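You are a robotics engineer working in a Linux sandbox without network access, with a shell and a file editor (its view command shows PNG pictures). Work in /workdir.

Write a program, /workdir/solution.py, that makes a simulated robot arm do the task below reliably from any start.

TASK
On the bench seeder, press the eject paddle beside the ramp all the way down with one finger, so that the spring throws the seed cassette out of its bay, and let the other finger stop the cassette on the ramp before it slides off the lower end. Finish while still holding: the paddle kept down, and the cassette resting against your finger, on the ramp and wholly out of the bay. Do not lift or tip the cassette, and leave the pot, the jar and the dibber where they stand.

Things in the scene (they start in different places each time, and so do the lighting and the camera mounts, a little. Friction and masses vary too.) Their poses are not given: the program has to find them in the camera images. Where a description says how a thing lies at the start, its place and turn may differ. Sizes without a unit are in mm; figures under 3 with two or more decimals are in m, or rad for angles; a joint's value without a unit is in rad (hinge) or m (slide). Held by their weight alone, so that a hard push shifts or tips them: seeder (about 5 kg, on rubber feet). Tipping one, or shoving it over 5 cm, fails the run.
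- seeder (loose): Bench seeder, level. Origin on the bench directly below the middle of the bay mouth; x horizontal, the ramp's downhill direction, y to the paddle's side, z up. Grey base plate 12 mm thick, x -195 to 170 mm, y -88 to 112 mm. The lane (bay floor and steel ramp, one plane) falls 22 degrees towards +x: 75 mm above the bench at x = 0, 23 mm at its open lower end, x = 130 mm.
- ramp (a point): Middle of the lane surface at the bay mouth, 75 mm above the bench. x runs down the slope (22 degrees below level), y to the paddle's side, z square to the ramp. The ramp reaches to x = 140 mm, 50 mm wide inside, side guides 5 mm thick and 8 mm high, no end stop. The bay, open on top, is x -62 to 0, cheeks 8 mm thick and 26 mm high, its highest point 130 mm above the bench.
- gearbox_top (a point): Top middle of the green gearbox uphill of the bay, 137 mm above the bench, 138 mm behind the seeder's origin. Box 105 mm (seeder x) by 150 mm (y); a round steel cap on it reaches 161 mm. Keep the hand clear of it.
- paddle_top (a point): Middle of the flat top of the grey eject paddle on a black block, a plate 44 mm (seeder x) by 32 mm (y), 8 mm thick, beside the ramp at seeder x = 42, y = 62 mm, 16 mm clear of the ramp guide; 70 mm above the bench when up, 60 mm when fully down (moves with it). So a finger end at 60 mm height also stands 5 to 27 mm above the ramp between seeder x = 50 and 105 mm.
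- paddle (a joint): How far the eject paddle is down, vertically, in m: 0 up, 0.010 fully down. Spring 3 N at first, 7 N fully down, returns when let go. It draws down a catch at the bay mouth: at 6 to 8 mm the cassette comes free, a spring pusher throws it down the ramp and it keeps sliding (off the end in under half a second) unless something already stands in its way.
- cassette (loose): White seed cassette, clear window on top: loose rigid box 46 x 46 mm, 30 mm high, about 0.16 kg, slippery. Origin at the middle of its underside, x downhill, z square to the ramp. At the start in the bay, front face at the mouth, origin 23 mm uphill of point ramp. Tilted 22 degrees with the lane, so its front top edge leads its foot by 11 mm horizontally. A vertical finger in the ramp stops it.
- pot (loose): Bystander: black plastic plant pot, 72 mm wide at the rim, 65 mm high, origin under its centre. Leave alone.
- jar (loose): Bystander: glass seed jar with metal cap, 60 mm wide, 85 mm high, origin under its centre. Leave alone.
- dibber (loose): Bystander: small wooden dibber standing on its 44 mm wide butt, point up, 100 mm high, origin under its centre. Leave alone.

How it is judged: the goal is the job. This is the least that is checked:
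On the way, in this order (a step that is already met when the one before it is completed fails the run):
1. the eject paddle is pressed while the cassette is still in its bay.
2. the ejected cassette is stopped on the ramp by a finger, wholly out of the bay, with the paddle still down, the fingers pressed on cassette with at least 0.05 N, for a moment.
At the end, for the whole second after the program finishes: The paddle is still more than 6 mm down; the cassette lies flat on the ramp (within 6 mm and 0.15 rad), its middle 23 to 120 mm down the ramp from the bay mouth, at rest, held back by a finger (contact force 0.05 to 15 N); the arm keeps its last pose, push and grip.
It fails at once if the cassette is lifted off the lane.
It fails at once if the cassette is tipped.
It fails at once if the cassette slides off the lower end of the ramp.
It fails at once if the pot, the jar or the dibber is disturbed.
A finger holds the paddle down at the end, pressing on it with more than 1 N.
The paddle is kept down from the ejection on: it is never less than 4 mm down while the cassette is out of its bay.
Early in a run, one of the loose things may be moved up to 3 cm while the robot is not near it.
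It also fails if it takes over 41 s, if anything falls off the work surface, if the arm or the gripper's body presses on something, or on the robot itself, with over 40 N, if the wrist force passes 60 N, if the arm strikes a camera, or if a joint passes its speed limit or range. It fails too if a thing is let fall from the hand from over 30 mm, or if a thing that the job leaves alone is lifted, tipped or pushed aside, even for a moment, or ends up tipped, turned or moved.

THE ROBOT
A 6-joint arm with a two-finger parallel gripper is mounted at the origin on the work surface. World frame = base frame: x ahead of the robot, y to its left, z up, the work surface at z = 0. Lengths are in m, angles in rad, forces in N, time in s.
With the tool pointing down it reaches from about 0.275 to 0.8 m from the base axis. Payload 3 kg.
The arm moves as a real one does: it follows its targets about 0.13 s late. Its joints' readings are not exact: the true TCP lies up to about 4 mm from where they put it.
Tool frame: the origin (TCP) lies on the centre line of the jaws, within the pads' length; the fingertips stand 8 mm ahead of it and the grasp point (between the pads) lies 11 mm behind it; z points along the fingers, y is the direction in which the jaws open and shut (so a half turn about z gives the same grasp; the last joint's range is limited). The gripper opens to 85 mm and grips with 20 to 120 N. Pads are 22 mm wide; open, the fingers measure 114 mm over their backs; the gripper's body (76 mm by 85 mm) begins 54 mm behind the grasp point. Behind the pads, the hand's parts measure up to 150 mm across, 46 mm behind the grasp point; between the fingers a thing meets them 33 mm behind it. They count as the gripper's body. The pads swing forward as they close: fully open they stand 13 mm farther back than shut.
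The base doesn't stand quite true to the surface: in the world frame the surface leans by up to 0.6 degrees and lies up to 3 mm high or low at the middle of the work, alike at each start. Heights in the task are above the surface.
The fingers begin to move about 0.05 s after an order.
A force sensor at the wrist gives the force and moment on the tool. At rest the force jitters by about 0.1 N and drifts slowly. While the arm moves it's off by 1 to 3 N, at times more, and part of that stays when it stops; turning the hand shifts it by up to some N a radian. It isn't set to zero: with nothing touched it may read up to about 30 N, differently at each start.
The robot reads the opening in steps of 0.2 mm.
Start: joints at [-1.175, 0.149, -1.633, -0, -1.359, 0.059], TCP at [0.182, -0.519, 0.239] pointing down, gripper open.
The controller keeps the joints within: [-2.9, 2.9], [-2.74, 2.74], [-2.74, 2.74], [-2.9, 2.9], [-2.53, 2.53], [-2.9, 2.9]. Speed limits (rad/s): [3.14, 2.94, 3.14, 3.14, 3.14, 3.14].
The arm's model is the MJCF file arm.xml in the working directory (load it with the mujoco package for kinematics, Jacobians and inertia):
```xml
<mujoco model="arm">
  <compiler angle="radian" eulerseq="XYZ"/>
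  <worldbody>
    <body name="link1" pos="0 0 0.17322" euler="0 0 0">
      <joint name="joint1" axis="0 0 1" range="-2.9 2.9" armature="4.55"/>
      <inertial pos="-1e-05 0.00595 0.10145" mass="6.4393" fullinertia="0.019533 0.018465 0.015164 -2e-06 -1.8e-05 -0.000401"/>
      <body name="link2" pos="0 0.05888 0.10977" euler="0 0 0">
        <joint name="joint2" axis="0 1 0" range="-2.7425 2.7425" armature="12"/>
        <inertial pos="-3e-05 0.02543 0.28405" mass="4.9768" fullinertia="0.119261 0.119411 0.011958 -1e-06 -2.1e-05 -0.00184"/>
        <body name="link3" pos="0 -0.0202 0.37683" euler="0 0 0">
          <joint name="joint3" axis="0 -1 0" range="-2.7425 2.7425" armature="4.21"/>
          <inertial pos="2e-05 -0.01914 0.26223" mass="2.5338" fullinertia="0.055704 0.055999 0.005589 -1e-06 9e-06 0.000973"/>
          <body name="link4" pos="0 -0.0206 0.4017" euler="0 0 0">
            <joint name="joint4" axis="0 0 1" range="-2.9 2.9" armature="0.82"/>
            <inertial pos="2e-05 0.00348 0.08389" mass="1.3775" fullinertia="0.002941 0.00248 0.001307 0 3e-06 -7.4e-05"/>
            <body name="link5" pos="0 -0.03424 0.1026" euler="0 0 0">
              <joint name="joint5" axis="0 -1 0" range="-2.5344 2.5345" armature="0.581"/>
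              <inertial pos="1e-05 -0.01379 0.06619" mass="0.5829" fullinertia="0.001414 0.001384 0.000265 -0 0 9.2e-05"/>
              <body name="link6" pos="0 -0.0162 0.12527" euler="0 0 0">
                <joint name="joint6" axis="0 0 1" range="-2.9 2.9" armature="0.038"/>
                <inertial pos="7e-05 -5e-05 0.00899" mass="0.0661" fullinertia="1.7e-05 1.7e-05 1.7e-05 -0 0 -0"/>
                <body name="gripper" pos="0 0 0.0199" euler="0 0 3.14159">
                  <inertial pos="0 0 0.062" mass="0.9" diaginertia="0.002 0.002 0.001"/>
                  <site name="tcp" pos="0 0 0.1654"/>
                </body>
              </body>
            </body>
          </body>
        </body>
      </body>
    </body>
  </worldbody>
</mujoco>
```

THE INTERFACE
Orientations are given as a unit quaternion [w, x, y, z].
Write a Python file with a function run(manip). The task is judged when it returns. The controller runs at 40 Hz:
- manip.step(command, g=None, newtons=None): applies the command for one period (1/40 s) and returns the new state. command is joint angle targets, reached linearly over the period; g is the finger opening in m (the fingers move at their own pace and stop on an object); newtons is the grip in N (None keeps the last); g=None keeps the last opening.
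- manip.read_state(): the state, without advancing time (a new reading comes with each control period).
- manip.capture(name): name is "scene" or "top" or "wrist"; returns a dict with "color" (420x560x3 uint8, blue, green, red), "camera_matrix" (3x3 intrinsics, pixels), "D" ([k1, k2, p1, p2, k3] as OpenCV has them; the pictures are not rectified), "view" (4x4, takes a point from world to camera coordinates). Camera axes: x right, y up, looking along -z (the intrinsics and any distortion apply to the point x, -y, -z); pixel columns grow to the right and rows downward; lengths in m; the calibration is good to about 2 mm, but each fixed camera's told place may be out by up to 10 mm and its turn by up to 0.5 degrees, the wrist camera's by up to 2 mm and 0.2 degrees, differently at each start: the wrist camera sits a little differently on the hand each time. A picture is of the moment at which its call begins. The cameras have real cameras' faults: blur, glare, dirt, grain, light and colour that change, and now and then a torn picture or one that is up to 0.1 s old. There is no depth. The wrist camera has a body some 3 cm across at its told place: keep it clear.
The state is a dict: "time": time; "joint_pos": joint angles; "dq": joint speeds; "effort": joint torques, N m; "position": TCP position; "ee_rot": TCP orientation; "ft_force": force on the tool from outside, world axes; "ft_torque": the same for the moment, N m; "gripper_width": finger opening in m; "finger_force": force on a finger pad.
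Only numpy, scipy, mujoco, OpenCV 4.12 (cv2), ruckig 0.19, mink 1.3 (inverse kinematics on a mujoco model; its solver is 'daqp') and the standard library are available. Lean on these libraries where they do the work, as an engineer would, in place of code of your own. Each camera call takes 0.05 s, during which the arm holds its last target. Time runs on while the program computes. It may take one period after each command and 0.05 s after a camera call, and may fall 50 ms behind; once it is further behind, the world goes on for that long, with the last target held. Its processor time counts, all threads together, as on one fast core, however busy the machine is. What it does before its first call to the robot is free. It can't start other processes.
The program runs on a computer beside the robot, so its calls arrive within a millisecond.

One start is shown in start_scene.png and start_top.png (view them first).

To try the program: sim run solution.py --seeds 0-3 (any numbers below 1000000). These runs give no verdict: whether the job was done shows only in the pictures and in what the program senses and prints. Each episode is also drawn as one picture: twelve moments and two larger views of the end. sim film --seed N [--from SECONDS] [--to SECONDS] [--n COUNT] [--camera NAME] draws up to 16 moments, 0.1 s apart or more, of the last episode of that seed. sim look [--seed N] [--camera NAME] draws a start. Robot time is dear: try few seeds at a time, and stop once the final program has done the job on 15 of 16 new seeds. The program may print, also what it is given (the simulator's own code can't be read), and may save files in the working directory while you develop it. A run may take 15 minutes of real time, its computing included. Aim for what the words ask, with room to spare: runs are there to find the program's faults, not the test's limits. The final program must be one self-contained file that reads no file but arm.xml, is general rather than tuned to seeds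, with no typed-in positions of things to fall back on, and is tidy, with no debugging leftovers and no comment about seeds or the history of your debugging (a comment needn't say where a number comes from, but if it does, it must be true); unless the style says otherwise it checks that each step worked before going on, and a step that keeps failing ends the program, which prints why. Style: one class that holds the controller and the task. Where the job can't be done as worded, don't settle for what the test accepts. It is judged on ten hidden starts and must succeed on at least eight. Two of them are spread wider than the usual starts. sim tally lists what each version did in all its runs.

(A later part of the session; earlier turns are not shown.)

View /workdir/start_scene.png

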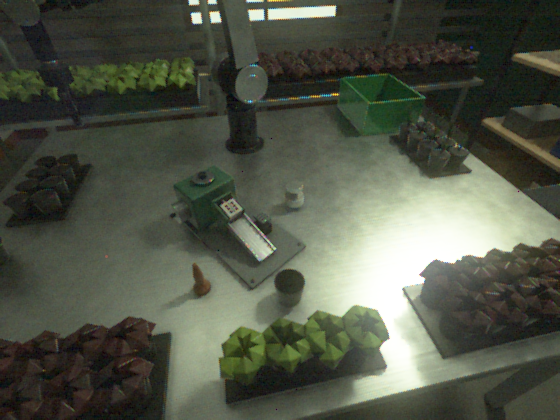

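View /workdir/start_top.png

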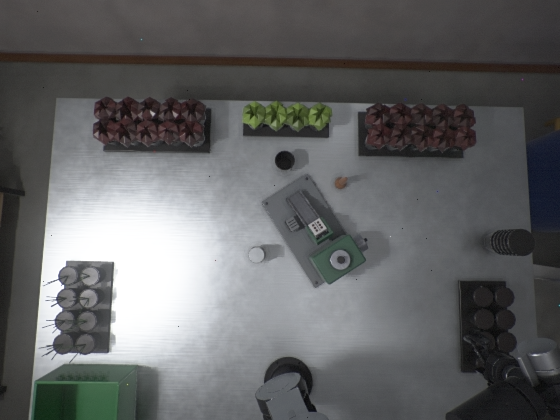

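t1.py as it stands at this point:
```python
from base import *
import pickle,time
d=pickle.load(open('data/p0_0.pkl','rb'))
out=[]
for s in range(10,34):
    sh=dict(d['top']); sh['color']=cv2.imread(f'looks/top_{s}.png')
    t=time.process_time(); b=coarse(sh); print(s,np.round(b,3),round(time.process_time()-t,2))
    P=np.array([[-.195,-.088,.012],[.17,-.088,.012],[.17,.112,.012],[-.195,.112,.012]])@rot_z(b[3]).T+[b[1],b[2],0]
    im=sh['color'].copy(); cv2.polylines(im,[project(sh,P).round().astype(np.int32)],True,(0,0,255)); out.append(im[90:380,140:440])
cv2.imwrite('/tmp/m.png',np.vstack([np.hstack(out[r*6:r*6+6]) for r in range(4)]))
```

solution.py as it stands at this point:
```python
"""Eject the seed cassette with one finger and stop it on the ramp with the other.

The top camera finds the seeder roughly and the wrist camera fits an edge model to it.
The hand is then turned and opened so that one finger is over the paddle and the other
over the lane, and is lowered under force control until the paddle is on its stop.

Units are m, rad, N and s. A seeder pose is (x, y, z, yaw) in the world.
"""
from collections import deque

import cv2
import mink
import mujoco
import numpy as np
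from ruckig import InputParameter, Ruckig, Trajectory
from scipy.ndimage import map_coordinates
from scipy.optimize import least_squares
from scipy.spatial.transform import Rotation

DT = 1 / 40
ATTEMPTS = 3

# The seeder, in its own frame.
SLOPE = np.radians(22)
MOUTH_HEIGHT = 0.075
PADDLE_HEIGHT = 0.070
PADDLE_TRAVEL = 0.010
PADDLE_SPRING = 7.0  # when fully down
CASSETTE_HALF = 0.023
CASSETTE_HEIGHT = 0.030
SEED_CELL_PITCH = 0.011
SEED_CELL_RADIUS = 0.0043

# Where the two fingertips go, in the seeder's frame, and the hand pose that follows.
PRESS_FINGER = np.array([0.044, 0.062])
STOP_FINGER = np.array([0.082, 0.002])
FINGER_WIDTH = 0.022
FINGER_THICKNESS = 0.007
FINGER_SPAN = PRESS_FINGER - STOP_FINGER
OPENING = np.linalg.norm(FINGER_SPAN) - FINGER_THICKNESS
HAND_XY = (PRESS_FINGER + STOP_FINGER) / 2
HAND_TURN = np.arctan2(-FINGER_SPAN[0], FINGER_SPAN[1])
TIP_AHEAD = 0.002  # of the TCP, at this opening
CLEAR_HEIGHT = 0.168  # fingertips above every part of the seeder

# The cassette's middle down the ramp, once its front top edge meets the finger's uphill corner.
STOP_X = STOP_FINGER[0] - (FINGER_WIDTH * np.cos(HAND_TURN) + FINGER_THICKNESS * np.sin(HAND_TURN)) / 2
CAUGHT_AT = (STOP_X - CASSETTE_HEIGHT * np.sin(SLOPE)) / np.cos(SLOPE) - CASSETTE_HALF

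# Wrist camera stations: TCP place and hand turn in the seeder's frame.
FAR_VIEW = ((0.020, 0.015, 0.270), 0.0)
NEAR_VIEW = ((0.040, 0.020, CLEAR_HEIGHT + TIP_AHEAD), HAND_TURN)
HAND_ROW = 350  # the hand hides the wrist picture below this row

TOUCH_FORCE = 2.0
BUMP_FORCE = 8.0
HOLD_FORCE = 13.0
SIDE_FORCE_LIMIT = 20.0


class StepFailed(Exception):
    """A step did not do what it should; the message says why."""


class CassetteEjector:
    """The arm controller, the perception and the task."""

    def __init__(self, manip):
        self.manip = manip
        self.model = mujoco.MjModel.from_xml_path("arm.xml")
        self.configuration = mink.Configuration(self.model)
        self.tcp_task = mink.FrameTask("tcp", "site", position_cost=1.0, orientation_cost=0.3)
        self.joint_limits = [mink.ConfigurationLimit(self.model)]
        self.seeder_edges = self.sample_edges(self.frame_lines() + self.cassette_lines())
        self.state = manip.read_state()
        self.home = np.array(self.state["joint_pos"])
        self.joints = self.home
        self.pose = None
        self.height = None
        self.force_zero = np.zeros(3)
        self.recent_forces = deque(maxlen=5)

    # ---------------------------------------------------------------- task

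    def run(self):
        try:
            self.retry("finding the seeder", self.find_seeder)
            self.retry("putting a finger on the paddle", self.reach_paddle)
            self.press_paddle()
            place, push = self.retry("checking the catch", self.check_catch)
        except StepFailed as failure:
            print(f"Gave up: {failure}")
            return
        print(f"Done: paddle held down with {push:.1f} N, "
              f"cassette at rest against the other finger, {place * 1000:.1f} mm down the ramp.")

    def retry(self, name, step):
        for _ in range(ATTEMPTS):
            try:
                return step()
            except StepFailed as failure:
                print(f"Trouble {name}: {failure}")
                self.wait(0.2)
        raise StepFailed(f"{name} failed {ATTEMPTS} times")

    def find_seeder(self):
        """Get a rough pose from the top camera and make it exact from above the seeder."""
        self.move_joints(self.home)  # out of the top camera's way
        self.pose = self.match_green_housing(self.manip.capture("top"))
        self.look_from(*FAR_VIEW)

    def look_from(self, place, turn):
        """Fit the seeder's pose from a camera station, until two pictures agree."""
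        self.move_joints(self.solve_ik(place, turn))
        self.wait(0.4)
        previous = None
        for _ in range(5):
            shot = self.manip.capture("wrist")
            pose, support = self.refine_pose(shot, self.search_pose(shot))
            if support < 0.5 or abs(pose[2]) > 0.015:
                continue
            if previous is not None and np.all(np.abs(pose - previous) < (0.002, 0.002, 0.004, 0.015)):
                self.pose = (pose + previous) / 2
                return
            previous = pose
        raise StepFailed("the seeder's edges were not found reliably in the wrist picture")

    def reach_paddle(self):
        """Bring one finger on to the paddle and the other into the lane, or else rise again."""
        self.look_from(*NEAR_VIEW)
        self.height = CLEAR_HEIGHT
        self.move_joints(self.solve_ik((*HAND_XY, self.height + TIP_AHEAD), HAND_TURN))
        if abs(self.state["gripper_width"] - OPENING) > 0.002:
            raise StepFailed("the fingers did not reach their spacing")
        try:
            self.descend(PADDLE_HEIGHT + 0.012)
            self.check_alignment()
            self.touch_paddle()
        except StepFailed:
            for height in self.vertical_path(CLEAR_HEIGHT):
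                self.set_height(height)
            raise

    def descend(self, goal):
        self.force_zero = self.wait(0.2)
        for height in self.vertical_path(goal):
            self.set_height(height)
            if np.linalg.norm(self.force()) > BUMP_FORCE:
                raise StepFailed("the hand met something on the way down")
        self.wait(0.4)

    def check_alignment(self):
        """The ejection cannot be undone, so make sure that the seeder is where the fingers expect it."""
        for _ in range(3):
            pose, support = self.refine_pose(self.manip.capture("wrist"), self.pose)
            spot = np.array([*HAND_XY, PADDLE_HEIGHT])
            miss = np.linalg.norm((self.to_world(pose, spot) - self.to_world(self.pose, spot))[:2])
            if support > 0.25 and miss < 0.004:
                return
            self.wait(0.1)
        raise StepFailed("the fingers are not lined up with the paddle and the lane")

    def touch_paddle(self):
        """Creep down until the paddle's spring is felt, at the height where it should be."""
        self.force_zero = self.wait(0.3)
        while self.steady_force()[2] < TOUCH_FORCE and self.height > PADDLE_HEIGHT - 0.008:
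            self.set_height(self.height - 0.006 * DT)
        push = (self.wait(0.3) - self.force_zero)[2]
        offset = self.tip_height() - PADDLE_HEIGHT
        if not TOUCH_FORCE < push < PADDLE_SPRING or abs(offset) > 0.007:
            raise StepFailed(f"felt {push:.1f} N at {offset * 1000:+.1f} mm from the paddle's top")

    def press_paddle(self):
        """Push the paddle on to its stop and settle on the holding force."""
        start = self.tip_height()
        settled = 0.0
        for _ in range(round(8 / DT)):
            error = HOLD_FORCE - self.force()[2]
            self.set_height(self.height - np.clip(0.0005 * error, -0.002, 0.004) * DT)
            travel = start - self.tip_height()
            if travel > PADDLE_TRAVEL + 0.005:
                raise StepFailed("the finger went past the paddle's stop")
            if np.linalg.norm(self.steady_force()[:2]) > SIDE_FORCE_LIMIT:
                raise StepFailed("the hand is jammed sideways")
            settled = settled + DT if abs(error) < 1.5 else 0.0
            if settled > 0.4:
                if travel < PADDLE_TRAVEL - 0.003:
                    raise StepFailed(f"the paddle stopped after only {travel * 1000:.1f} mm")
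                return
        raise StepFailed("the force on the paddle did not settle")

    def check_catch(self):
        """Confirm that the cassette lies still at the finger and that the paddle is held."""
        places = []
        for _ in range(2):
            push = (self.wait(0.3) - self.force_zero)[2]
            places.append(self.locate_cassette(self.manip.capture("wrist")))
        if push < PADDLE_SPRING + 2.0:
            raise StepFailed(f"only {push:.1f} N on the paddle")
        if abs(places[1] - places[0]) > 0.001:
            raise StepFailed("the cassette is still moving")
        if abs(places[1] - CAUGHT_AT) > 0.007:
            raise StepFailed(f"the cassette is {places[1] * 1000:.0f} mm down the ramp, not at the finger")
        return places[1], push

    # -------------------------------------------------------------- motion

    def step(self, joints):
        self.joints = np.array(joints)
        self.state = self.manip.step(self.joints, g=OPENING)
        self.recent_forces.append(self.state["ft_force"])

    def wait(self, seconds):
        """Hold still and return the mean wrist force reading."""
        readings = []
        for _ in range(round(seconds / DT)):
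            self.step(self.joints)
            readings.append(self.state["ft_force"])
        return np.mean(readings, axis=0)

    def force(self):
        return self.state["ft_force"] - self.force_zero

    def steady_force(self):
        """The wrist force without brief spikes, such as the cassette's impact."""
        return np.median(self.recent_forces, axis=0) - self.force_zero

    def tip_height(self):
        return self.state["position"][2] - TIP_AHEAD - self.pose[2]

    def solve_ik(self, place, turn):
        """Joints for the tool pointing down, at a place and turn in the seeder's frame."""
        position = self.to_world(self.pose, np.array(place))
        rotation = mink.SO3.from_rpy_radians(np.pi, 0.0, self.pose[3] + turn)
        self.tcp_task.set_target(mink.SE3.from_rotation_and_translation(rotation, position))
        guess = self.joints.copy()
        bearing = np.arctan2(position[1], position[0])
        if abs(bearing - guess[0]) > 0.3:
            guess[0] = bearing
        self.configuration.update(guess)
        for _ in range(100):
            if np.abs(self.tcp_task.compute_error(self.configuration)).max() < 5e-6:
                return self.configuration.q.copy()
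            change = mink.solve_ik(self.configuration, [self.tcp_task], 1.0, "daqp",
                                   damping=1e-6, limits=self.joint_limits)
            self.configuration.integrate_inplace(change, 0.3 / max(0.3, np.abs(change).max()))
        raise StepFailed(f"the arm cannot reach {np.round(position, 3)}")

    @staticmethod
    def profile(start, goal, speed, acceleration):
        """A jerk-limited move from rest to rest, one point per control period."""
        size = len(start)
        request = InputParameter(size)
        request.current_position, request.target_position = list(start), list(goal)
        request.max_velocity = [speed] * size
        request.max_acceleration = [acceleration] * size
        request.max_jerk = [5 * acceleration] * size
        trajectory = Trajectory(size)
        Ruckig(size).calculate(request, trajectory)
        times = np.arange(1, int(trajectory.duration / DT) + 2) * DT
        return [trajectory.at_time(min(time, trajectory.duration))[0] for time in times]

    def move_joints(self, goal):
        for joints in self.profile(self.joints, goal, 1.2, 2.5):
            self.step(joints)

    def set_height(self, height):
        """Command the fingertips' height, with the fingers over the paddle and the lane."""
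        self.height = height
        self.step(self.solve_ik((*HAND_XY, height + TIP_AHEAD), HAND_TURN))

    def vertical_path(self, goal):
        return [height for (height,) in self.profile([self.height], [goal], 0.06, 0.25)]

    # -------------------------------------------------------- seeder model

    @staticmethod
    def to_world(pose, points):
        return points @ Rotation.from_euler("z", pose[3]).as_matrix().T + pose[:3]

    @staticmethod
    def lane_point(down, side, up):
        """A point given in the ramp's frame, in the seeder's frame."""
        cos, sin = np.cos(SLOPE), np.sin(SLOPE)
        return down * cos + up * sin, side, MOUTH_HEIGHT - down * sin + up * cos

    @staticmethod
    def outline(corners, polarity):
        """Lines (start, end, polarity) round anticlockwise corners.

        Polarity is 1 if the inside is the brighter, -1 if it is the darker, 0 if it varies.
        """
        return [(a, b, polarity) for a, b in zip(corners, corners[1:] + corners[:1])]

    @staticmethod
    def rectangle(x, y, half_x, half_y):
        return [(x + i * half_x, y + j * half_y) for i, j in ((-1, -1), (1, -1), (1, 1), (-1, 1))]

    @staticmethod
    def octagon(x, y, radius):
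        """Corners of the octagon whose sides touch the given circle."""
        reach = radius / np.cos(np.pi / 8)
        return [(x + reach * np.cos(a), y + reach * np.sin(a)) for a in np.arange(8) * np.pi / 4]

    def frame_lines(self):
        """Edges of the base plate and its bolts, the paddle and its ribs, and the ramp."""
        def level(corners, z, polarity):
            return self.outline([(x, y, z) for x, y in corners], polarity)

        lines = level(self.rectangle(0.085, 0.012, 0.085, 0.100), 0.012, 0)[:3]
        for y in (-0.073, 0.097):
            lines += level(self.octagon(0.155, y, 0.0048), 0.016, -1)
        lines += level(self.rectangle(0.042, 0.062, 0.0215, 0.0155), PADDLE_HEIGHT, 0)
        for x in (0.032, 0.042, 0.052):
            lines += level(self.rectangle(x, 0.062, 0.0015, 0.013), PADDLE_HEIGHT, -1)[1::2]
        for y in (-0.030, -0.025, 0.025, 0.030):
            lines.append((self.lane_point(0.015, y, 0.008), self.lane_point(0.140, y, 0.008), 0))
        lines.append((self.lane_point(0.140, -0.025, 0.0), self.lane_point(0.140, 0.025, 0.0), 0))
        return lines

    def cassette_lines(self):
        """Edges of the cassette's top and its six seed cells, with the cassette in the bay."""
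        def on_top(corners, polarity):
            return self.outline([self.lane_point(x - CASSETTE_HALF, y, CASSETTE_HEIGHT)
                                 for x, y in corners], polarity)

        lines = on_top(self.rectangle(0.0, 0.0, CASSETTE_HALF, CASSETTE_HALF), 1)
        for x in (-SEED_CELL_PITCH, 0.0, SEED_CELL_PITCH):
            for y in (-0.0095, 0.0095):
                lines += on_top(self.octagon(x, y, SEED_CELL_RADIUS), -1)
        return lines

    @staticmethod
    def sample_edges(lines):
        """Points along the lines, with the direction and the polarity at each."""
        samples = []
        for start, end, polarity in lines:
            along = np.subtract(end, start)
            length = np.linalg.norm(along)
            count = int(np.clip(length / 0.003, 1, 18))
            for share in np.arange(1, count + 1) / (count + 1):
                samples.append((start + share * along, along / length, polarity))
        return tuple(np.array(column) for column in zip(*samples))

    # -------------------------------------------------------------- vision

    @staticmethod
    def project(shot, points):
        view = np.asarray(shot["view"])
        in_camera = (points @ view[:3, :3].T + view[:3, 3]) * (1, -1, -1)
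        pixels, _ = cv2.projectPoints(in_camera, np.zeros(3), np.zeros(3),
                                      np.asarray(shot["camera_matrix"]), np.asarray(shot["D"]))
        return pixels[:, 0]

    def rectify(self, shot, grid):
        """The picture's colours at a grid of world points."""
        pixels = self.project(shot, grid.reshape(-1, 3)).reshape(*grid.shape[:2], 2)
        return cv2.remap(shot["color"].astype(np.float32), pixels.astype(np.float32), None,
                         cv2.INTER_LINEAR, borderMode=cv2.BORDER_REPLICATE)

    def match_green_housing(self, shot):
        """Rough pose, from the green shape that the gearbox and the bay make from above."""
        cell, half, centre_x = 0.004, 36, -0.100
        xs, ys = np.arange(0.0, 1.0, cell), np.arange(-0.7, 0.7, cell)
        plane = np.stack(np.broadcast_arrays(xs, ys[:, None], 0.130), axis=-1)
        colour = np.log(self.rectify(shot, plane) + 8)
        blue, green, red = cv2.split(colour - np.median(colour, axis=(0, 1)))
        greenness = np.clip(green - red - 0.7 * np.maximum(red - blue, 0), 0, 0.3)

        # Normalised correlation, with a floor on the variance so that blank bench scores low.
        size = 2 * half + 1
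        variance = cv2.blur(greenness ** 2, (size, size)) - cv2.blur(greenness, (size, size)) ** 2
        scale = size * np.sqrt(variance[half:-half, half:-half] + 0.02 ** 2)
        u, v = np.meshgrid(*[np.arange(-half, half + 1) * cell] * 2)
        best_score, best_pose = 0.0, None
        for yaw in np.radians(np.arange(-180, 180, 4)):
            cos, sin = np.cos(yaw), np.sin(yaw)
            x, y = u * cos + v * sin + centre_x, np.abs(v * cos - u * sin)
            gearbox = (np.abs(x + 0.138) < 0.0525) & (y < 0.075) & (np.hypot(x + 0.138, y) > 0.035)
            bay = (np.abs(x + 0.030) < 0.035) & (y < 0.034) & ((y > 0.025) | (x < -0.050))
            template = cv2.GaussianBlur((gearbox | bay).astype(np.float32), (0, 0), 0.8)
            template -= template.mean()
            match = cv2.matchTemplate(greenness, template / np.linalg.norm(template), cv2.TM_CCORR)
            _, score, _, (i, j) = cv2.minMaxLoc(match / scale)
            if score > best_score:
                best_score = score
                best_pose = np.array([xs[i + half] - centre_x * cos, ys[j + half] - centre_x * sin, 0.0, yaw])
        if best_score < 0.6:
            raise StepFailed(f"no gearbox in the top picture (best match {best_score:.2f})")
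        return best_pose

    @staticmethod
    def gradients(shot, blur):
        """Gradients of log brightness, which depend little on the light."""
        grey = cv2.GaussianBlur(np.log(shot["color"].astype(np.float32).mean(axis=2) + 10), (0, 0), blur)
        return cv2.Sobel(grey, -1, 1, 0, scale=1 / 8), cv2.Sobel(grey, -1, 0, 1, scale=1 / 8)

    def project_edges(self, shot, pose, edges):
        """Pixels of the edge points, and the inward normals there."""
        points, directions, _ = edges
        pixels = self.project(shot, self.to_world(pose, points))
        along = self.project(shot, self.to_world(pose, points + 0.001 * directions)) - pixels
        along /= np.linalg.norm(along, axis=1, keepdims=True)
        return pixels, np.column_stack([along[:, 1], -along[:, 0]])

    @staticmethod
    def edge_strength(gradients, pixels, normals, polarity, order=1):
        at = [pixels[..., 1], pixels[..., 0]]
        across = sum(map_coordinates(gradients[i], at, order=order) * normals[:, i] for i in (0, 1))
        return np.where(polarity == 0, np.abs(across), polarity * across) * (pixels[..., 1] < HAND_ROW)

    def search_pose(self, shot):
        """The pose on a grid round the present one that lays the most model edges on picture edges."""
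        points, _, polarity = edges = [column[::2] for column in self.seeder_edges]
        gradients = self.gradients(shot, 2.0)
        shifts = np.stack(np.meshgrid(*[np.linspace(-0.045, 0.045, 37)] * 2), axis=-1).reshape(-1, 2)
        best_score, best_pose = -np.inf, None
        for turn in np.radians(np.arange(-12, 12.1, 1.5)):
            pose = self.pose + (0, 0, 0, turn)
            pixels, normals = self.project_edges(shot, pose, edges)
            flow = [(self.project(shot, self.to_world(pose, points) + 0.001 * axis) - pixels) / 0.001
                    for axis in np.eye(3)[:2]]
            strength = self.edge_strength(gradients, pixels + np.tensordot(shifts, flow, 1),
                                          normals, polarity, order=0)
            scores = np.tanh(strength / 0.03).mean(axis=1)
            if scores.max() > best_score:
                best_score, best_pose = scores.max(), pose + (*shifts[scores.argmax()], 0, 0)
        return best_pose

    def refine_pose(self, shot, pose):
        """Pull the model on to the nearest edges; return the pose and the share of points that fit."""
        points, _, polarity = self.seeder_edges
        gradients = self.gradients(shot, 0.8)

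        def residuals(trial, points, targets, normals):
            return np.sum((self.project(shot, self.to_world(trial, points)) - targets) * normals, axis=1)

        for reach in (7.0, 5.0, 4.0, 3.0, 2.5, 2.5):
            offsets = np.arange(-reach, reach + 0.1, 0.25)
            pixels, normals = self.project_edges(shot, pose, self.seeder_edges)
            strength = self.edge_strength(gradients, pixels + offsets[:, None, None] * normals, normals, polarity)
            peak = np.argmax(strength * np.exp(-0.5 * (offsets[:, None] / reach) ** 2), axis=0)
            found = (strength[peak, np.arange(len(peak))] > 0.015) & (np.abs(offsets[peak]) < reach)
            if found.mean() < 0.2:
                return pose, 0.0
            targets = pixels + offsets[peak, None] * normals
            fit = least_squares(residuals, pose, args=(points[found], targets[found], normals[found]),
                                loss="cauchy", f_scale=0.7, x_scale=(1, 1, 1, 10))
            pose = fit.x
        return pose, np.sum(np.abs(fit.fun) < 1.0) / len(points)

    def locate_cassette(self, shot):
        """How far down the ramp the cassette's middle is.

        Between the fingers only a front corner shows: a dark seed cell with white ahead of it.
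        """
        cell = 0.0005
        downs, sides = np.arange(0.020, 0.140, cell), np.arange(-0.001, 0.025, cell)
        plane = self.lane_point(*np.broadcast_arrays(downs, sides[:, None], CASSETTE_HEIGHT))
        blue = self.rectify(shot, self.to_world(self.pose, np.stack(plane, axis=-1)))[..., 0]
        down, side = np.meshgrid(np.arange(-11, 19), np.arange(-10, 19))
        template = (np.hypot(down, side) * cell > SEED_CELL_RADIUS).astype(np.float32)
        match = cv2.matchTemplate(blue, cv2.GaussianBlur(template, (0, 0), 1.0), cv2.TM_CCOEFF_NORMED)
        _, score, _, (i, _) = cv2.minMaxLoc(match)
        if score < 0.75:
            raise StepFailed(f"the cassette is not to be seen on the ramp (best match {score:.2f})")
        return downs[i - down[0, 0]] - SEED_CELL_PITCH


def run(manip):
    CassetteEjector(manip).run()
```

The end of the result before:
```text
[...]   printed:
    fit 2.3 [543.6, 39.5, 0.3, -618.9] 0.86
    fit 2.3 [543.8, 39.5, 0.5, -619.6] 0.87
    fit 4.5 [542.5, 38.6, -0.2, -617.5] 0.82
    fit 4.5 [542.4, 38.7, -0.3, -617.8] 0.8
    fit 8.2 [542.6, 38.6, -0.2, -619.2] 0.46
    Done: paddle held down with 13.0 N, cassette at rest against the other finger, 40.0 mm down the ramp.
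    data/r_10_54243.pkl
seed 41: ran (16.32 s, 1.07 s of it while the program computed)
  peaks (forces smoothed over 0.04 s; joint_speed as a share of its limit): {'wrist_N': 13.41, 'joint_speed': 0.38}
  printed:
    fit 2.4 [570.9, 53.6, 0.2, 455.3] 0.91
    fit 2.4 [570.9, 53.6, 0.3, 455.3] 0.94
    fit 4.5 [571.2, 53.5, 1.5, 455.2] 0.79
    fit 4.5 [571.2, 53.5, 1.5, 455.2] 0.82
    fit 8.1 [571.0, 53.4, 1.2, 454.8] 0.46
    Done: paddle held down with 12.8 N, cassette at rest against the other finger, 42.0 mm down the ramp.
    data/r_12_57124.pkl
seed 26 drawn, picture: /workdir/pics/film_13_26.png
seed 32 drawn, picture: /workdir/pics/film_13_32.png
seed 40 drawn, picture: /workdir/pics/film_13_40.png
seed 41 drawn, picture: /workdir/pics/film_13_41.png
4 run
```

```bash
cd /workdir; python - <<'E'
s=open('solution.py').read()
s=s.replace('''        for _ in range(3):
            pose, support = self.refine_pose(self.manip.capture("wrist"), self.pose)
            spot = np.array([*HAND_XY, PADDLE_HEIGHT])
''','''        spot = np.array([*HAND_XY, PADDLE_HEIGHT])
        for _ in range(3):
            pose, support = self.fit_pose(self.manip.capture("wrist"))
''').replace('''            shot = self.manip.capture("wrist")
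            pose, support = self.refine_pose(shot, self.search_pose(shot))
''','''            pose, support = self.fit_pose(self.manip.capture("wrist"))
''').replace('''    def search_pose(''','''    def fit_pose(self, shot):
        return self.refine_pose(shot, self.search_pose(shot))

    def search_pose(''').replace("support > 0.25 and","support > 0.3 and")
open('solution.py','w').write(s)
E
cat > t6.py <<'E'
from solution import *
import pickle,glob
class M:
    def read_state(s): return dict(joint_pos=np.array([-1.175,0.149,-1.633,0,-1.359,0.059]))
t=CassetteEjector(M()); rng=np.random.default_rng(0); spot=np.array([*HAND_XY,.07])
def deg(s,mode):
    im=s['color'].astype(np.float32)
    if mode=='dark': im=im*.45+rng.normal(0,3,im.shape)
    if mode=='blur': im=cv2.GaussianBlur(im,(0,0),1.6)+rng.normal(0,2,im.shape)
    if mode=='glare': im=im*1.4+50
    return dict(s,color=np.clip(im,0,255).astype(np.uint8))
for f in sorted(glob.glob('data/r_*_*.pkl')):
    d=pickle.load(open(f,'rb')); w=[x for n,x,_ in d['shots'] if n=='wrist']; P=d['pose']; print(f)
    o=[]
    for dd in ([0,0,0,0],[.006,0,0,0],[0,.006,0,0],[.012,.012,0,0],[-.02,.02,0,0]):
        t.pose=P+dd; p,sup=t.fit_pose(w[4]); o.append((round(float(sup),2),round(float(np.linalg.norm((t.to_world(p,spot)-t.to_world(t.pose,spot))[:2])*1e3),1)))
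    print('  align',o)
    for mode in ('dark','blur','glare'):
        o=[]
        for i,sp in ((0,1),(2,1),(4,0)):
            t.pose=P+sp*rng.uniform(-1,1,4)*[.038,.038,0,.17]; p,sup=t.fit_pose(deg(w[i],mode))
            o.append((round(float(sup),2),round(float(np.linalg.norm((t.to_world(p,spot)-t.to_world(P,spot))[:2])*1e3),1)))
        t.pose=P
        try: c=round(t.locate_cassette(deg(w[-1],mode))*1e3,1)
        except StepFailed as e: c=e
        try: g=((t.match_green_housing(deg(d['shots'][0][1],mode))-P)*1e3).round()
        except StepFailed as e: g=e
        print('  ',mode,o,c,g)
E
python t6.py
```

```text
data/r_10_54243.pkl
  align [(0.46, 0.2), (0.46, 5.9), (0.47, 6.2), (0.47, 17.0), (0.46, 28.5)]
   dark [(0.87, 1.4), (0.83, 0.0), (0.46, 0.3)] 40.0 [-10. -13.   0. -11.]
   blur [(0.83, 1.2), (0.81, 0.2), (0.46, 0.4)] 40.5 [-10. -13.   0. -11.]
   glare [(0.85, 1.5), (0.82, 0.0), (0.43, 0.3)] 40.0 [-10. -13.   0. -11.]
data/r_11_55661.pkl
  align [(0.45, 0.7), (0.46, 6.2), (0.45, 6.7), (0.45, 17.6), (0.45, 28.7)]
   dark [(0.88, 1.3), (0.78, 0.0), (0.46, 0.8)] 39.5 [ -8.   5.  -2. -18.]
   blur [(0.81, 1.3), (0.76, 0.3), (0.43, 0.8)] 39.5 [ -8.   5.  -2. -18.]
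   glare [(0.86, 1.3), (0.67, 0.2), (0.35, 0.9)] 39.5 [-11.  12.  -2.  51.]
data/r_12_57124.pkl
  align [(0.46, 0.3), (0.46, 6.2), (0.46, 6.2), (0.46, 17.2), (0.46, 28.2)]
   dark [(0.93, 0.3), (0.83, 0.1), (0.43, 0.3)] 42.0 [-7.  5. -2. 33.]
   blur [(0.87, 0.3), (0.8, 0.1), (0.42, 0.2)] 42.0 [-7.  5. -2. 33.]
   glare [(0.93, 0.4), (0.73, 0.2), (0.39, 0.3)] 42.0 [-7.  5. -2. 33.]
data/r_9_46528.pkl
  align [(0.45, 0.5), (0.46, 6.1), (0.47, 6.5), (0.45, 17.4), (0.46, 28.6)]
   dark [(0.9, 0.6), (0.81, 0.0), (0.47, 0.4)] 41.5 no gearbox in the top picture (best match 0.56)
   blur [(0.83, 0.6), (0.78, 0.1), (0.47, 0.5)] 41.5 [ 1. 13. -2. 45.]
   glare [(0.88, 0.7), (0.81, 0.0), (0.46, 0.5)] 41.5 [ 1. 13. -2. 45.]
```

```bash
cd /workdir; cat > t7.py <<'E'
import pickle,numpy as np,cv2
src=open('solution.py').read().replace("        if best_score < 0.6:","        return best_score,best_pose\n        if 0:")
class M:
    def read_state(s): return dict(joint_pos=np.array([-1.175,0.149,-1.633,0,-1.359,0.059]))
d=pickle.load(open('data/p0_0.pkl','rb')); rng=np.random.default_rng(0)
for clip,fl in ((.3,.02),(.2,.01),(.15,.01)):
    ns={}; exec(src.replace("0), 0, 0.3)",f"0), 0, {clip})").replace("0.02 ** 2",f"{fl} ** 2"),ns); t=ns['CassetteEjector'](M()); R=[]
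    for s in range(10,34):
        im=cv2.imread(f'looks/top_{s}.png'); sh=dict(d['top'],color=im); a,p=t.match_green_housing(sh)
        b,pb=t.match_green_housing(dict(sh,color=np.clip(im*.45+rng.normal(0,3,im.shape),0,255).astype(np.uint8)))
        u=t.project(sh,t.to_world(p,np.array([[-.1,0,.13]])))[0].astype(int); m=np.zeros(im.shape[:2],np.uint8); cv2.circle(m,tuple(u),50,255,-1)
        c,_=t.match_green_housing(dict(sh,color=cv2.inpaint(im,m,3,cv2.INPAINT_TELEA)))
        R.append((a,b,c,np.abs(p-pb).max()))
    R=np.array(R); print(clip,fl,'true min',R[:,0].min().round(2),'dark min',R[:,1].min().round(2),'distractor max',R[:,2].max().round(2),R[:,3].max().round(2))
from solution import *
t=CassetteEjector(M()); bad=[];n=0
for x in (.38,.55,.7):
  for y in (-.3,0,.3):
    for yaw in (-1.4,-.7,0,.7,1.4):
        t.pose=np.array([x,y,0,yaw]); t.joints=t.home; n+=1
        try:
            for a in (FAR_VIEW,NEAR_VIEW,((*HAND_XY,.06),HAND_TURN)):
                t.joints=t.solve_ik(*a); assert t.joints[2]<0 and abs(t.joints[3])<.1 and t.joints[4]<0
        except StepFailed as e: bad.append((x,y,yaw,str(e)))
print(n,bad)
E
python t7.py
```

```text
0.3 0.02 true min 0.82 dark min 0.57 distractor max 0.54 0.0
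0.2 0.01 true min 0.87 dark min 0.57 distractor max 0.67 0.07
0.15 0.01 true min 0.86 dark min 0.55 distractor max 0.68 0.07
45 []
```

```bash
cd /workdir; sed -i 's|colour = np.log(self.rectify(shot, plane) + 8)|colour = np.log(cv2.GaussianBlur(self.rectify(shot, plane), (0, 0), 1.0) + 8)|' solution.py; sed -i 's/((.3,.02),(.2,.01),(.15,.01))/((.3,.02),)/' t7.py; python t7.py
cat > t8.py <<'E'
from solution import *
import pickle,glob
d=pickle.load(open(sorted(glob.glob('data/r_*_*.pkl'))[0],'rb')); sh=[x for _,x,_ in d['shots']]
class M:
    def __init__(s,mode): s.mode=mode; s.m=mujoco.MjModel.from_xml_path('arm.xml'); s.d=mujoco.MjData(s.m); s.t=0; s.q=np.array([-1.175,0.149,-1.633,0,-1.359,0.059]); s.v=0; s.zmin=1
    def read_state(s):
        s.d.qpos[:]=s.q; mujoco.mj_kinematics(s.m,s.d); p=s.d.site_xpos[0].copy(); s.zmin=min(s.zmin,p[2])
        return dict(joint_pos=s.q,position=p,gripper_width=OPENING,ft_force=np.array([0,0,1e4*max(0,.11-p[2]) if s.mode=='bump' else 0]))
    def step(s,q,g): s.v=max(s.v,abs(q-s.q).max()/DT); s.q=q; s.t+=DT; return s.read_state()
    def capture(s,n):
        s.t+=.3; z=s.d.site_xpos[0][2]
        if n=='top': return sh[0]
        x=sh[1] if z>.2 else sh[3] if z>.1 else sh[5]
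        return dict(x,color=x['color']*0) if s.mode=='blind' else x
for mode in ('nopaddle','bump','blind'):
    m=M(mode); run(m); print('==',mode,round(m.t,1),round(m.v,2),round(m.zmin,4))
E
python t8.py; cat solution.py
```

```text
0.3 0.02 true min 0.81 dark min 0.76 distractor max 0.56 0.0
45 []
Trouble putting a finger on the paddle: felt 0.0 N at -8.1 mm from the paddle's top
Trouble putting a finger on the paddle: felt 0.0 N at -8.1 mm from the paddle's top
Trouble putting a finger on the paddle: felt 0.0 N at -8.1 mm from the paddle's top
Gave up: putting a finger on the paddle failed 3 times
== nopaddle 37.7 1.2 0.0637
Trouble putting a finger on the paddle: the hand met something on the way down
Trouble putting a finger on the paddle: the hand met something on the way down
Trouble putting a finger on the paddle: the hand met something on the way down
Gave up: putting a finger on the paddle failed 3 times
== bump 19.6 1.2 0.108
Trouble finding the seeder: the seeder's edges were not found reliably in the wrist picture
Trouble finding the seeder: the seeder's edges were not found reliably in the wrist picture
Trouble finding the seeder: the seeder's edges were not found reliably in the wrist picture
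Gave up: finding the seeder failed 3 times
== blind 16.0 1.2 0.2394
"""Eject the seed cassette with one finger and stop it on the ramp with the other.

The top camera finds the seeder roughly and the wrist camera fits an edge model to it.
The hand is then turned and opened so that one finger is over the paddle and the other
over the lane, and is lowered under force control until the paddle is on its stop.

Units are m, rad, N and s. A seeder pose is (x, y, z, yaw) in the world.
"""
from collections import deque

import cv2
import mink
import mujoco
import numpy as np
from ruckig import InputParameter, Ruckig, Trajectory
from scipy.ndimage import map_coordinates
from scipy.optimize import least_squares
from scipy.spatial.transform import Rotation

DT = 1 / 40
ATTEMPTS = 3

# The seeder, in its own frame.
SLOPE = np.radians(22)
MOUTH_HEIGHT = 0.075
PADDLE_HEIGHT = 0.070
PADDLE_TRAVEL = 0.010
PADDLE_SPRING = 7.0  # when fully down
CASSETTE_HALF = 0.023
CASSETTE_HEIGHT = 0.030
SEED_CELL_PITCH = 0.011
SEED_CELL_RADIUS = 0.0043

# Where the two fingertips go, in the seeder's frame, and the hand pose that follows.
PRESS_FINGER = np.array([0.044, 0.062])
STOP_FINGER = np.array([0.082, 0.002])
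FINGER_WIDTH = 0.022
FINGER_THICKNESS = 0.007
FINGER_SPAN = PRESS_FINGER - STOP_FINGER
OPENING = np.linalg.norm(FINGER_SPAN) - FINGER_THICKNESS
HAND_XY = (PRESS_FINGER + STOP_FINGER) / 2
HAND_TURN = np.arctan2(-FINGER_SPAN[0], FINGER_SPAN[1])
TIP_AHEAD = 0.002  # of the TCP, at this opening
CLEAR_HEIGHT = 0.168  # fingertips above every part of the seeder

# The cassette's middle down the ramp, once its front top edge meets the finger's uphill corner.
STOP_X = STOP_FINGER[0] - (FINGER_WIDTH * np.cos(HAND_TURN) + FINGER_THICKNESS * np.sin(HAND_TURN)) / 2
CAUGHT_AT = (STOP_X - CASSETTE_HEIGHT * np.sin(SLOPE)) / np.cos(SLOPE) - CASSETTE_HALF

# Wrist camera stations: TCP place and hand turn in the seeder's frame.
FAR_VIEW = ((0.020, 0.015, 0.270), 0.0)
NEAR_VIEW = ((0.040, 0.020, CLEAR_HEIGHT + TIP_AHEAD), HAND_TURN)
HAND_ROW = 350  # the hand hides the wrist picture below this row

TOUCH_FORCE = 2.0
BUMP_FORCE = 8.0
HOLD_FORCE = 13.0
SIDE_FORCE_LIMIT = 20.0


class StepFailed(Exception):
    """A step did not do what it should; the message says why."""


class CassetteEjector:
    """The arm controller, the perception and the task."""

    def __init__(self, manip):
        self.manip = manip
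        self.model = mujoco.MjModel.from_xml_path("arm.xml")
        self.configuration = mink.Configuration(self.model)
        self.tcp_task = mink.FrameTask("tcp", "site", position_cost=1.0, orientation_cost=0.3)
        self.joint_limits = [mink.ConfigurationLimit(self.model)]
        self.seeder_edges = self.sample_edges(self.frame_lines() + self.cassette_lines())
        self.state = manip.read_state()
        self.home = np.array(self.state["joint_pos"])
        self.joints = self.home
        self.pose = None
        self.height = None
        self.force_zero = np.zeros(3)
        self.recent_forces = deque(maxlen=5)

    # ---------------------------------------------------------------- task

    def run(self):
        try:
            self.retry("finding the seeder", self.find_seeder)
            self.retry("putting a finger on the paddle", self.reach_paddle)
            self.press_paddle()
            place, push = self.retry("checking the catch", self.check_catch)
        except StepFailed as failure:
            print(f"Gave up: {failure}")
            return
        print(f"Done: paddle held down with {push:.1f} N, "
              f"cassette at rest against the other finger, {place * 1000:.1f} mm down the ramp.")

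    def retry(self, name, step):
        for _ in range(ATTEMPTS):
            try:
                return step()
            except StepFailed as failure:
                print(f"Trouble {name}: {failure}")
                self.wait(0.2)
        raise StepFailed(f"{name} failed {ATTEMPTS} times")

    def find_seeder(self):
        """Get a rough pose from the top camera and make it exact from above the seeder."""
        self.move_joints(self.home)  # out of the top camera's way
        self.pose = self.match_green_housing(self.manip.capture("top"))
        self.look_from(*FAR_VIEW)

    def look_from(self, place, turn):
        """Fit the seeder's pose from a camera station, until two pictures agree."""
        self.move_joints(self.solve_ik(place, turn))
        self.wait(0.4)
        previous = None
        for _ in range(5):
            pose, support = self.fit_pose(self.manip.capture("wrist"))
            if support < 0.5 or abs(pose[2]) > 0.015:
                continue
            if previous is not None and np.all(np.abs(pose - previous) < (0.002, 0.002, 0.004, 0.015)):
                self.pose = (pose + previous) / 2
                return
            previous = pose
        raise StepFailed("the seeder's edges were not found reliably in the wrist picture")

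    def reach_paddle(self):
        """Bring one finger on to the paddle and the other into the lane, or else rise again."""
        self.look_from(*NEAR_VIEW)
        self.height = CLEAR_HEIGHT
        self.move_joints(self.solve_ik((*HAND_XY, self.height + TIP_AHEAD), HAND_TURN))
        if abs(self.state["gripper_width"] - OPENING) > 0.002:
            raise StepFailed("the fingers did not reach their spacing")
        try:
            self.descend(PADDLE_HEIGHT + 0.012)
            self.check_alignment()
            self.touch_paddle()
        except StepFailed:
            for height in self.vertical_path(CLEAR_HEIGHT):
                self.set_height(height)
            raise

    def descend(self, goal):
        self.force_zero = self.wait(0.2)
        for height in self.vertical_path(goal):
            self.set_height(height)
            if np.linalg.norm(self.force()) > BUMP_FORCE:
                raise StepFailed("the hand met something on the way down")
        self.wait(0.4)

    def check_alignment(self):
        """The ejection cannot be undone, so make sure that the seeder is where the fingers expect it."""
        spot = np.array([*HAND_XY, PADDLE_HEIGHT])
        for _ in range(3):
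            pose, support = self.fit_pose(self.manip.capture("wrist"))
            miss = np.linalg.norm((self.to_world(pose, spot) - self.to_world(self.pose, spot))[:2])
            if support > 0.3 and miss < 0.004:
                return
            self.wait(0.1)
        raise StepFailed("the fingers are not lined up with the paddle and the lane")

    def touch_paddle(self):
        """Creep down until the paddle's spring is felt, at the height where it should be."""
        self.force_zero = self.wait(0.3)
        while self.steady_force()[2] < TOUCH_FORCE and self.height > PADDLE_HEIGHT - 0.008:
            self.set_height(self.height - 0.006 * DT)
        push = (self.wait(0.3) - self.force_zero)[2]
        offset = self.tip_height() - PADDLE_HEIGHT
        if not TOUCH_FORCE < push < PADDLE_SPRING or abs(offset) > 0.007:
            raise StepFailed(f"felt {push:.1f} N at {offset * 1000:+.1f} mm from the paddle's top")

    def press_paddle(self):
        """Push the paddle on to its stop and settle on the holding force."""
        start = self.tip_height()
        settled = 0.0
        for _ in range(round(8 / DT)):
            error = HOLD_FORCE - self.force()[2]
            self.set_height(self.height - np.clip(0.0005 * error, -0.002, 0.004) * DT)
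            travel = start - self.tip_height()
            if travel > PADDLE_TRAVEL + 0.005:
                raise StepFailed("the finger went past the paddle's stop")
            if np.linalg.norm(self.steady_force()[:2]) > SIDE_FORCE_LIMIT:
                raise StepFailed("the hand is jammed sideways")
            settled = settled + DT if abs(error) < 1.5 else 0.0
            if settled > 0.4:
                if travel < PADDLE_TRAVEL - 0.003:
                    raise StepFailed(f"the paddle stopped after only {travel * 1000:.1f} mm")
                return
        raise StepFailed("the force on the paddle did not settle")

    def check_catch(self):
        """Confirm that the cassette lies still at the finger and that the paddle is held."""
        places = []
        for _ in range(2):
            push = (self.wait(0.3) - self.force_zero)[2]
            places.append(self.locate_cassette(self.manip.capture("wrist")))
        if push < PADDLE_SPRING + 2.0:
            raise StepFailed(f"only {push:.1f} N on the paddle")
        if abs(places[1] - places[0]) > 0.001:
            raise StepFailed("the cassette is still moving")
        if abs(places[1] - CAUGHT_AT) > 0.007:
            raise StepFailed(f"the cassette is {places[1] * 1000:.0f} mm down the ramp, not at the finger")
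        return places[1], push

    # -------------------------------------------------------------- motion

    def step(self, joints):
        self.joints = np.array(joints)
        self.state = self.manip.step(self.joints, g=OPENING)
        self.recent_forces.append(self.state["ft_force"])

    def wait(self, seconds):
        """Hold still and return the mean wrist force reading."""
        readings = []
        for _ in range(round(seconds / DT)):
            self.step(self.joints)
            readings.append(self.state["ft_force"])
        return np.mean(readings, axis=0)

    def force(self):
        return self.state["ft_force"] - self.force_zero

    def steady_force(self):
        """The wrist force without brief spikes, such as the cassette's impact."""
        return np.median(self.recent_forces, axis=0) - self.force_zero

    def tip_height(self):
        return self.state["position"][2] - TIP_AHEAD - self.pose[2]

    def solve_ik(self, place, turn):
        """Joints for the tool pointing down, at a place and turn in the seeder's frame."""
        position = self.to_world(self.pose, np.array(place))
        rotation = mink.SO3.from_rpy_radians(np.pi, 0.0, self.pose[3] + turn)
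        self.tcp_task.set_target(mink.SE3.from_rotation_and_translation(rotation, position))
        guess = self.joints.copy()
        bearing = np.arctan2(position[1], position[0])
        if abs(bearing - guess[0]) > 0.3:
            guess[0] = bearing
        self.configuration.update(guess)
        for _ in range(100):
            if np.abs(self.tcp_task.compute_error(self.configuration)).max() < 5e-6:
                return self.configuration.q.copy()
            change = mink.solve_ik(self.configuration, [self.tcp_task], 1.0, "daqp",
                                   damping=1e-6, limits=self.joint_limits)
            self.configuration.integrate_inplace(change, 0.3 / max(0.3, np.abs(change).max()))
        raise StepFailed(f"the arm cannot reach {np.round(position, 3)}")

    @staticmethod
    def profile(start, goal, speed, acceleration):
        """A jerk-limited move from rest to rest, one point per control period."""
        size = len(start)
        request = InputParameter(size)
        request.current_position, request.target_position = list(start), list(goal)
        request.max_velocity = [speed] * size
        request.max_acceleration = [acceleration] * size
        request.max_jerk = [5 * acceleration] * size
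        trajectory = Trajectory(size)
        Ruckig(size).calculate(request, trajectory)
        times = np.arange(1, int(trajectory.duration / DT) + 2) * DT
        return [trajectory.at_time(min(time, trajectory.duration))[0] for time in times]

    def move_joints(self, goal):
        for joints in self.profile(self.joints, goal, 1.2, 2.5):
            self.step(joints)

    def set_height(self, height):
        """Command the fingertips' height, with the fingers over the paddle and the lane."""
        self.height = height
        self.step(self.solve_ik((*HAND_XY, height + TIP_AHEAD), HAND_TURN))

    def vertical_path(self, goal):
        return [height for (height,) in self.profile([self.height], [goal], 0.06, 0.25)]

    # -------------------------------------------------------- seeder model

    @staticmethod
    def to_world(pose, points):
        return points @ Rotation.from_euler("z", pose[3]).as_matrix().T + pose[:3]

    @staticmethod
    def lane_point(down, side, up):
        """A point given in the ramp's frame, in the seeder's frame."""
        cos, sin = np.cos(SLOPE), np.sin(SLOPE)
        return down * cos + up * sin, side, MOUTH_HEIGHT - down * sin + up * cos

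    @staticmethod
    def outline(corners, polarity):
        """Lines (start, end, polarity) round anticlockwise corners.

        Polarity is 1 if the inside is the brighter, -1 if it is the darker, 0 if it varies.
        """
        return [(a, b, polarity) for a, b in zip(corners, corners[1:] + corners[:1])]

    @staticmethod
    def rectangle(x, y, half_x, half_y):
        return [(x + i * half_x, y + j * half_y) for i, j in ((-1, -1), (1, -1), (1, 1), (-1, 1))]

    @staticmethod
    def octagon(x, y, radius):
        """Corners of the octagon whose sides touch the given circle."""
        reach = radius / np.cos(np.pi / 8)
        return [(x + reach * np.cos(a), y + reach * np.sin(a)) for a in np.arange(8) * np.pi / 4]

    def frame_lines(self):
        """Edges of the base plate and its bolts, the paddle and its ribs, and the ramp."""
        def level(corners, z, polarity):
            return self.outline([(x, y, z) for x, y in corners], polarity)

        lines = level(self.rectangle(0.085, 0.012, 0.085, 0.100), 0.012, 0)[:3]
        for y in (-0.073, 0.097):
            lines += level(self.octagon(0.155, y, 0.0048), 0.016, -1)
        lines += level(self.rectangle(0.042, 0.062, 0.0215, 0.0155), PADDLE_HEIGHT, 0)
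        for x in (0.032, 0.042, 0.052):
            lines += level(self.rectangle(x, 0.062, 0.0015, 0.013), PADDLE_HEIGHT, -1)[1::2]
        for y in (-0.030, -0.025, 0.025, 0.030):
            lines.append((self.lane_point(0.015, y, 0.008), self.lane_point(0.140, y, 0.008), 0))
        lines.append((self.lane_point(0.140, -0.025, 0.0), self.lane_point(0.140, 0.025, 0.0), 0))
        return lines

    def cassette_lines(self):
        """Edges of the cassette's top and its six seed cells, with the cassette in the bay."""
        def on_top(corners, polarity):
            return self.outline([self.lane_point(x - CASSETTE_HALF, y, CASSETTE_HEIGHT)
                                 for x, y in corners], polarity)

        lines = on_top(self.rectangle(0.0, 0.0, CASSETTE_HALF, CASSETTE_HALF), 1)
        for x in (-SEED_CELL_PITCH, 0.0, SEED_CELL_PITCH):
            for y in (-0.0095, 0.0095):
                lines += on_top(self.octagon(x, y, SEED_CELL_RADIUS), -1)
        return lines

    @staticmethod
    def sample_edges(lines):
        """Points along the lines, with the direction and the polarity at each."""
        samples = []
        for start, end, polarity in lines:
            along = np.subtract(end, start)
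            length = np.linalg.norm(along)
            count = int(np.clip(length / 0.003, 1, 18))
            for share in np.arange(1, count + 1) / (count + 1):
                samples.append((start + share * along, along / length, polarity))
        return tuple(np.array(column) for column in zip(*samples))

    # -------------------------------------------------------------- vision

    @staticmethod
    def project(shot, points):
        view = np.asarray(shot["view"])
        in_camera = (points @ view[:3, :3].T + view[:3, 3]) * (1, -1, -1)
        pixels, _ = cv2.projectPoints(in_camera, np.zeros(3), np.zeros(3),
                                      np.asarray(shot["camera_matrix"]), np.asarray(shot["D"]))
        return pixels[:, 0]

    def rectify(self, shot, grid):
        """The picture's colours at a grid of world points."""
        pixels = self.project(shot, grid.reshape(-1, 3)).reshape(*grid.shape[:2], 2)
        return cv2.remap(shot["color"].astype(np.float32), pixels.astype(np.float32), None,
                         cv2.INTER_LINEAR, borderMode=cv2.BORDER_REPLICATE)

    def match_green_housing(self, shot):
        """Rough pose, from the green shape that the gearbox and the bay make from above."""
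        cell, half, centre_x = 0.004, 36, -0.100
        xs, ys = np.arange(0.0, 1.0, cell), np.arange(-0.7, 0.7, cell)
        plane = np.stack(np.broadcast_arrays(xs, ys[:, None], 0.130), axis=-1)
        colour = np.log(cv2.GaussianBlur(self.rectify(shot, plane), (0, 0), 1.0) + 8)
        blue, green, red = cv2.split(colour - np.median(colour, axis=(0, 1)))
        greenness = np.clip(green - red - 0.7 * np.maximum(red - blue, 0), 0, 0.3)

        # Normalised correlation, with a floor on the variance so that blank bench scores low.
        size = 2 * half + 1
        variance = cv2.blur(greenness ** 2, (size, size)) - cv2.blur(greenness, (size, size)) ** 2
        scale = size * np.sqrt(variance[half:-half, half:-half] + 0.02 ** 2)
        u, v = np.meshgrid(*[np.arange(-half, half + 1) * cell] * 2)
        best_score, best_pose = 0.0, None
        for yaw in np.radians(np.arange(-180, 180, 4)):
            cos, sin = np.cos(yaw), np.sin(yaw)
            x, y = u * cos + v * sin + centre_x, np.abs(v * cos - u * sin)
            gearbox = (np.abs(x + 0.138) < 0.0525) & (y < 0.075) & (np.hypot(x + 0.138, y) > 0.035)
            bay = (np.abs(x + 0.030) < 0.035) & (y < 0.034) & ((y > 0.025) | (x < -0.050))
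            template = cv2.GaussianBlur((gearbox | bay).astype(np.float32), (0, 0), 0.8)
            template -= template.mean()
            match = cv2.matchTemplate(greenness, template / np.linalg.norm(template), cv2.TM_CCORR)
            _, score, _, (i, j) = cv2.minMaxLoc(match / scale)
            if score > best_score:
                best_score = score
                best_pose = np.array([xs[i + half] - centre_x * cos, ys[j + half] - centre_x * sin, 0.0, yaw])
        if best_score < 0.6:
            raise StepFailed(f"no gearbox in the top picture (best match {best_score:.2f})")
        return best_pose

    @staticmethod
    def gradients(shot, blur):
        """Gradients of log brightness, which depend little on the light."""
        grey = cv2.GaussianBlur(np.log(shot["color"].astype(np.float32).mean(axis=2) + 10), (0, 0), blur)
        return cv2.Sobel(grey, -1, 1, 0, scale=1 / 8), cv2.Sobel(grey, -1, 0, 1, scale=1 / 8)

    def project_edges(self, shot, pose, edges):
        """Pixels of the edge points, and the inward normals there."""
        points, directions, _ = edges
        pixels = self.project(shot, self.to_world(pose, points))
        along = self.project(shot, self.to_world(pose, points + 0.001 * directions)) - pixels
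        along /= np.linalg.norm(along, axis=1, keepdims=True)
        return pixels, np.column_stack([along[:, 1], -along[:, 0]])

    @staticmethod
    def edge_strength(gradients, pixels, normals, polarity, order=1):
        at = [pixels[..., 1], pixels[..., 0]]
        across = sum(map_coordinates(gradients[i], at, order=order) * normals[:, i] for i in (0, 1))
        return np.where(polarity == 0, np.abs(across), polarity * across) * (pixels[..., 1] < HAND_ROW)

    def fit_pose(self, shot):
        return self.refine_pose(shot, self.search_pose(shot))

    def search_pose(self, shot):
        """The pose on a grid round the present one that lays the most model edges on picture edges."""
        points, _, polarity = edges = [column[::2] for column in self.seeder_edges]
        gradients = self.gradients(shot, 2.0)
        shifts = np.stack(np.meshgrid(*[np.linspace(-0.045, 0.045, 37)] * 2), axis=-1).reshape(-1, 2)
        best_score, best_pose = -np.inf, None
        for turn in np.radians(np.arange(-12, 12.1, 1.5)):
            pose = self.pose + (0, 0, 0, turn)
            pixels, normals = self.project_edges(shot, pose, edges)
            flow = [(self.project(shot, self.to_world(pose, points) + 0.001 * axis) - pixels) / 0.001
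                    for axis in np.eye(3)[:2]]
            strength = self.edge_strength(gradients, pixels + np.tensordot(shifts, flow, 1),
                                          normals, polarity, order=0)
            scores = np.tanh(strength / 0.03).mean(axis=1)
            if scores.max() > best_score:
                best_score, best_pose = scores.max(), pose + (*shifts[scores.argmax()], 0, 0)
        return best_pose

    def refine_pose(self, shot, pose):
        """Pull the model on to the nearest edges; return the pose and the share of points that fit."""
        points, _, polarity = self.seeder_edges
        gradients = self.gradients(shot, 0.8)

        def residuals(trial, points, targets, normals):
            return np.sum((self.project(shot, self.to_world(trial, points)) - targets) * normals, axis=1)

        for reach in (7.0, 5.0, 4.0, 3.0, 2.5, 2.5):
            offsets = np.arange(-reach, reach + 0.1, 0.25)
            pixels, normals = self.project_edges(shot, pose, self.seeder_edges)
            strength = self.edge_strength(gradients, pixels + offsets[:, None, None] * normals, normals, polarity)
            peak = np.argmax(strength * np.exp(-0.5 * (offsets[:, None] / reach) ** 2), axis=0)
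            found = (strength[peak, np.arange(len(peak))] > 0.015) & (np.abs(offsets[peak]) < reach)
            if found.mean() < 0.2:
                return pose, 0.0
            targets = pixels + offsets[peak, None] * normals
            fit = least_squares(residuals, pose, args=(points[found], targets[found], normals[found]),
                                loss="cauchy", f_scale=0.7, x_scale=(1, 1, 1, 10))
            pose = fit.x
        return pose, np.sum(np.abs(fit.fun) < 1.0) / len(points)

    def locate_cassette(self, shot):
        """How far down the ramp the cassette's middle is.

        Between the fingers only a front corner shows: a dark seed cell with white ahead of it.
        """
        cell = 0.0005
        downs, sides = np.arange(0.020, 0.140, cell), np.arange(-0.001, 0.025, cell)
        plane = self.lane_point(*np.broadcast_arrays(downs, sides[:, None], CASSETTE_HEIGHT))
        blue = self.rectify(shot, self.to_world(self.pose, np.stack(plane, axis=-1)))[..., 0]
        down, side = np.meshgrid(np.arange(-11, 19), np.arange(-10, 19))
        template = (np.hypot(down, side) * cell > SEED_CELL_RADIUS).astype(np.float32)
        match = cv2.matchTemplate(blue, cv2.GaussianBlur(template, (0, 0), 1.0), cv2.TM_CCOEFF_NORMED)
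        _, score, _, (i, _) = cv2.minMaxLoc(match)
        if score < 0.75:
            raise StepFailed(f"the cassette is not to be seen on the ramp (best match {score:.2f})")
        return downs[i - down[0, 0]] - SEED_CELL_PITCH


def run(manip):
    CassetteEjector(manip).run()
```

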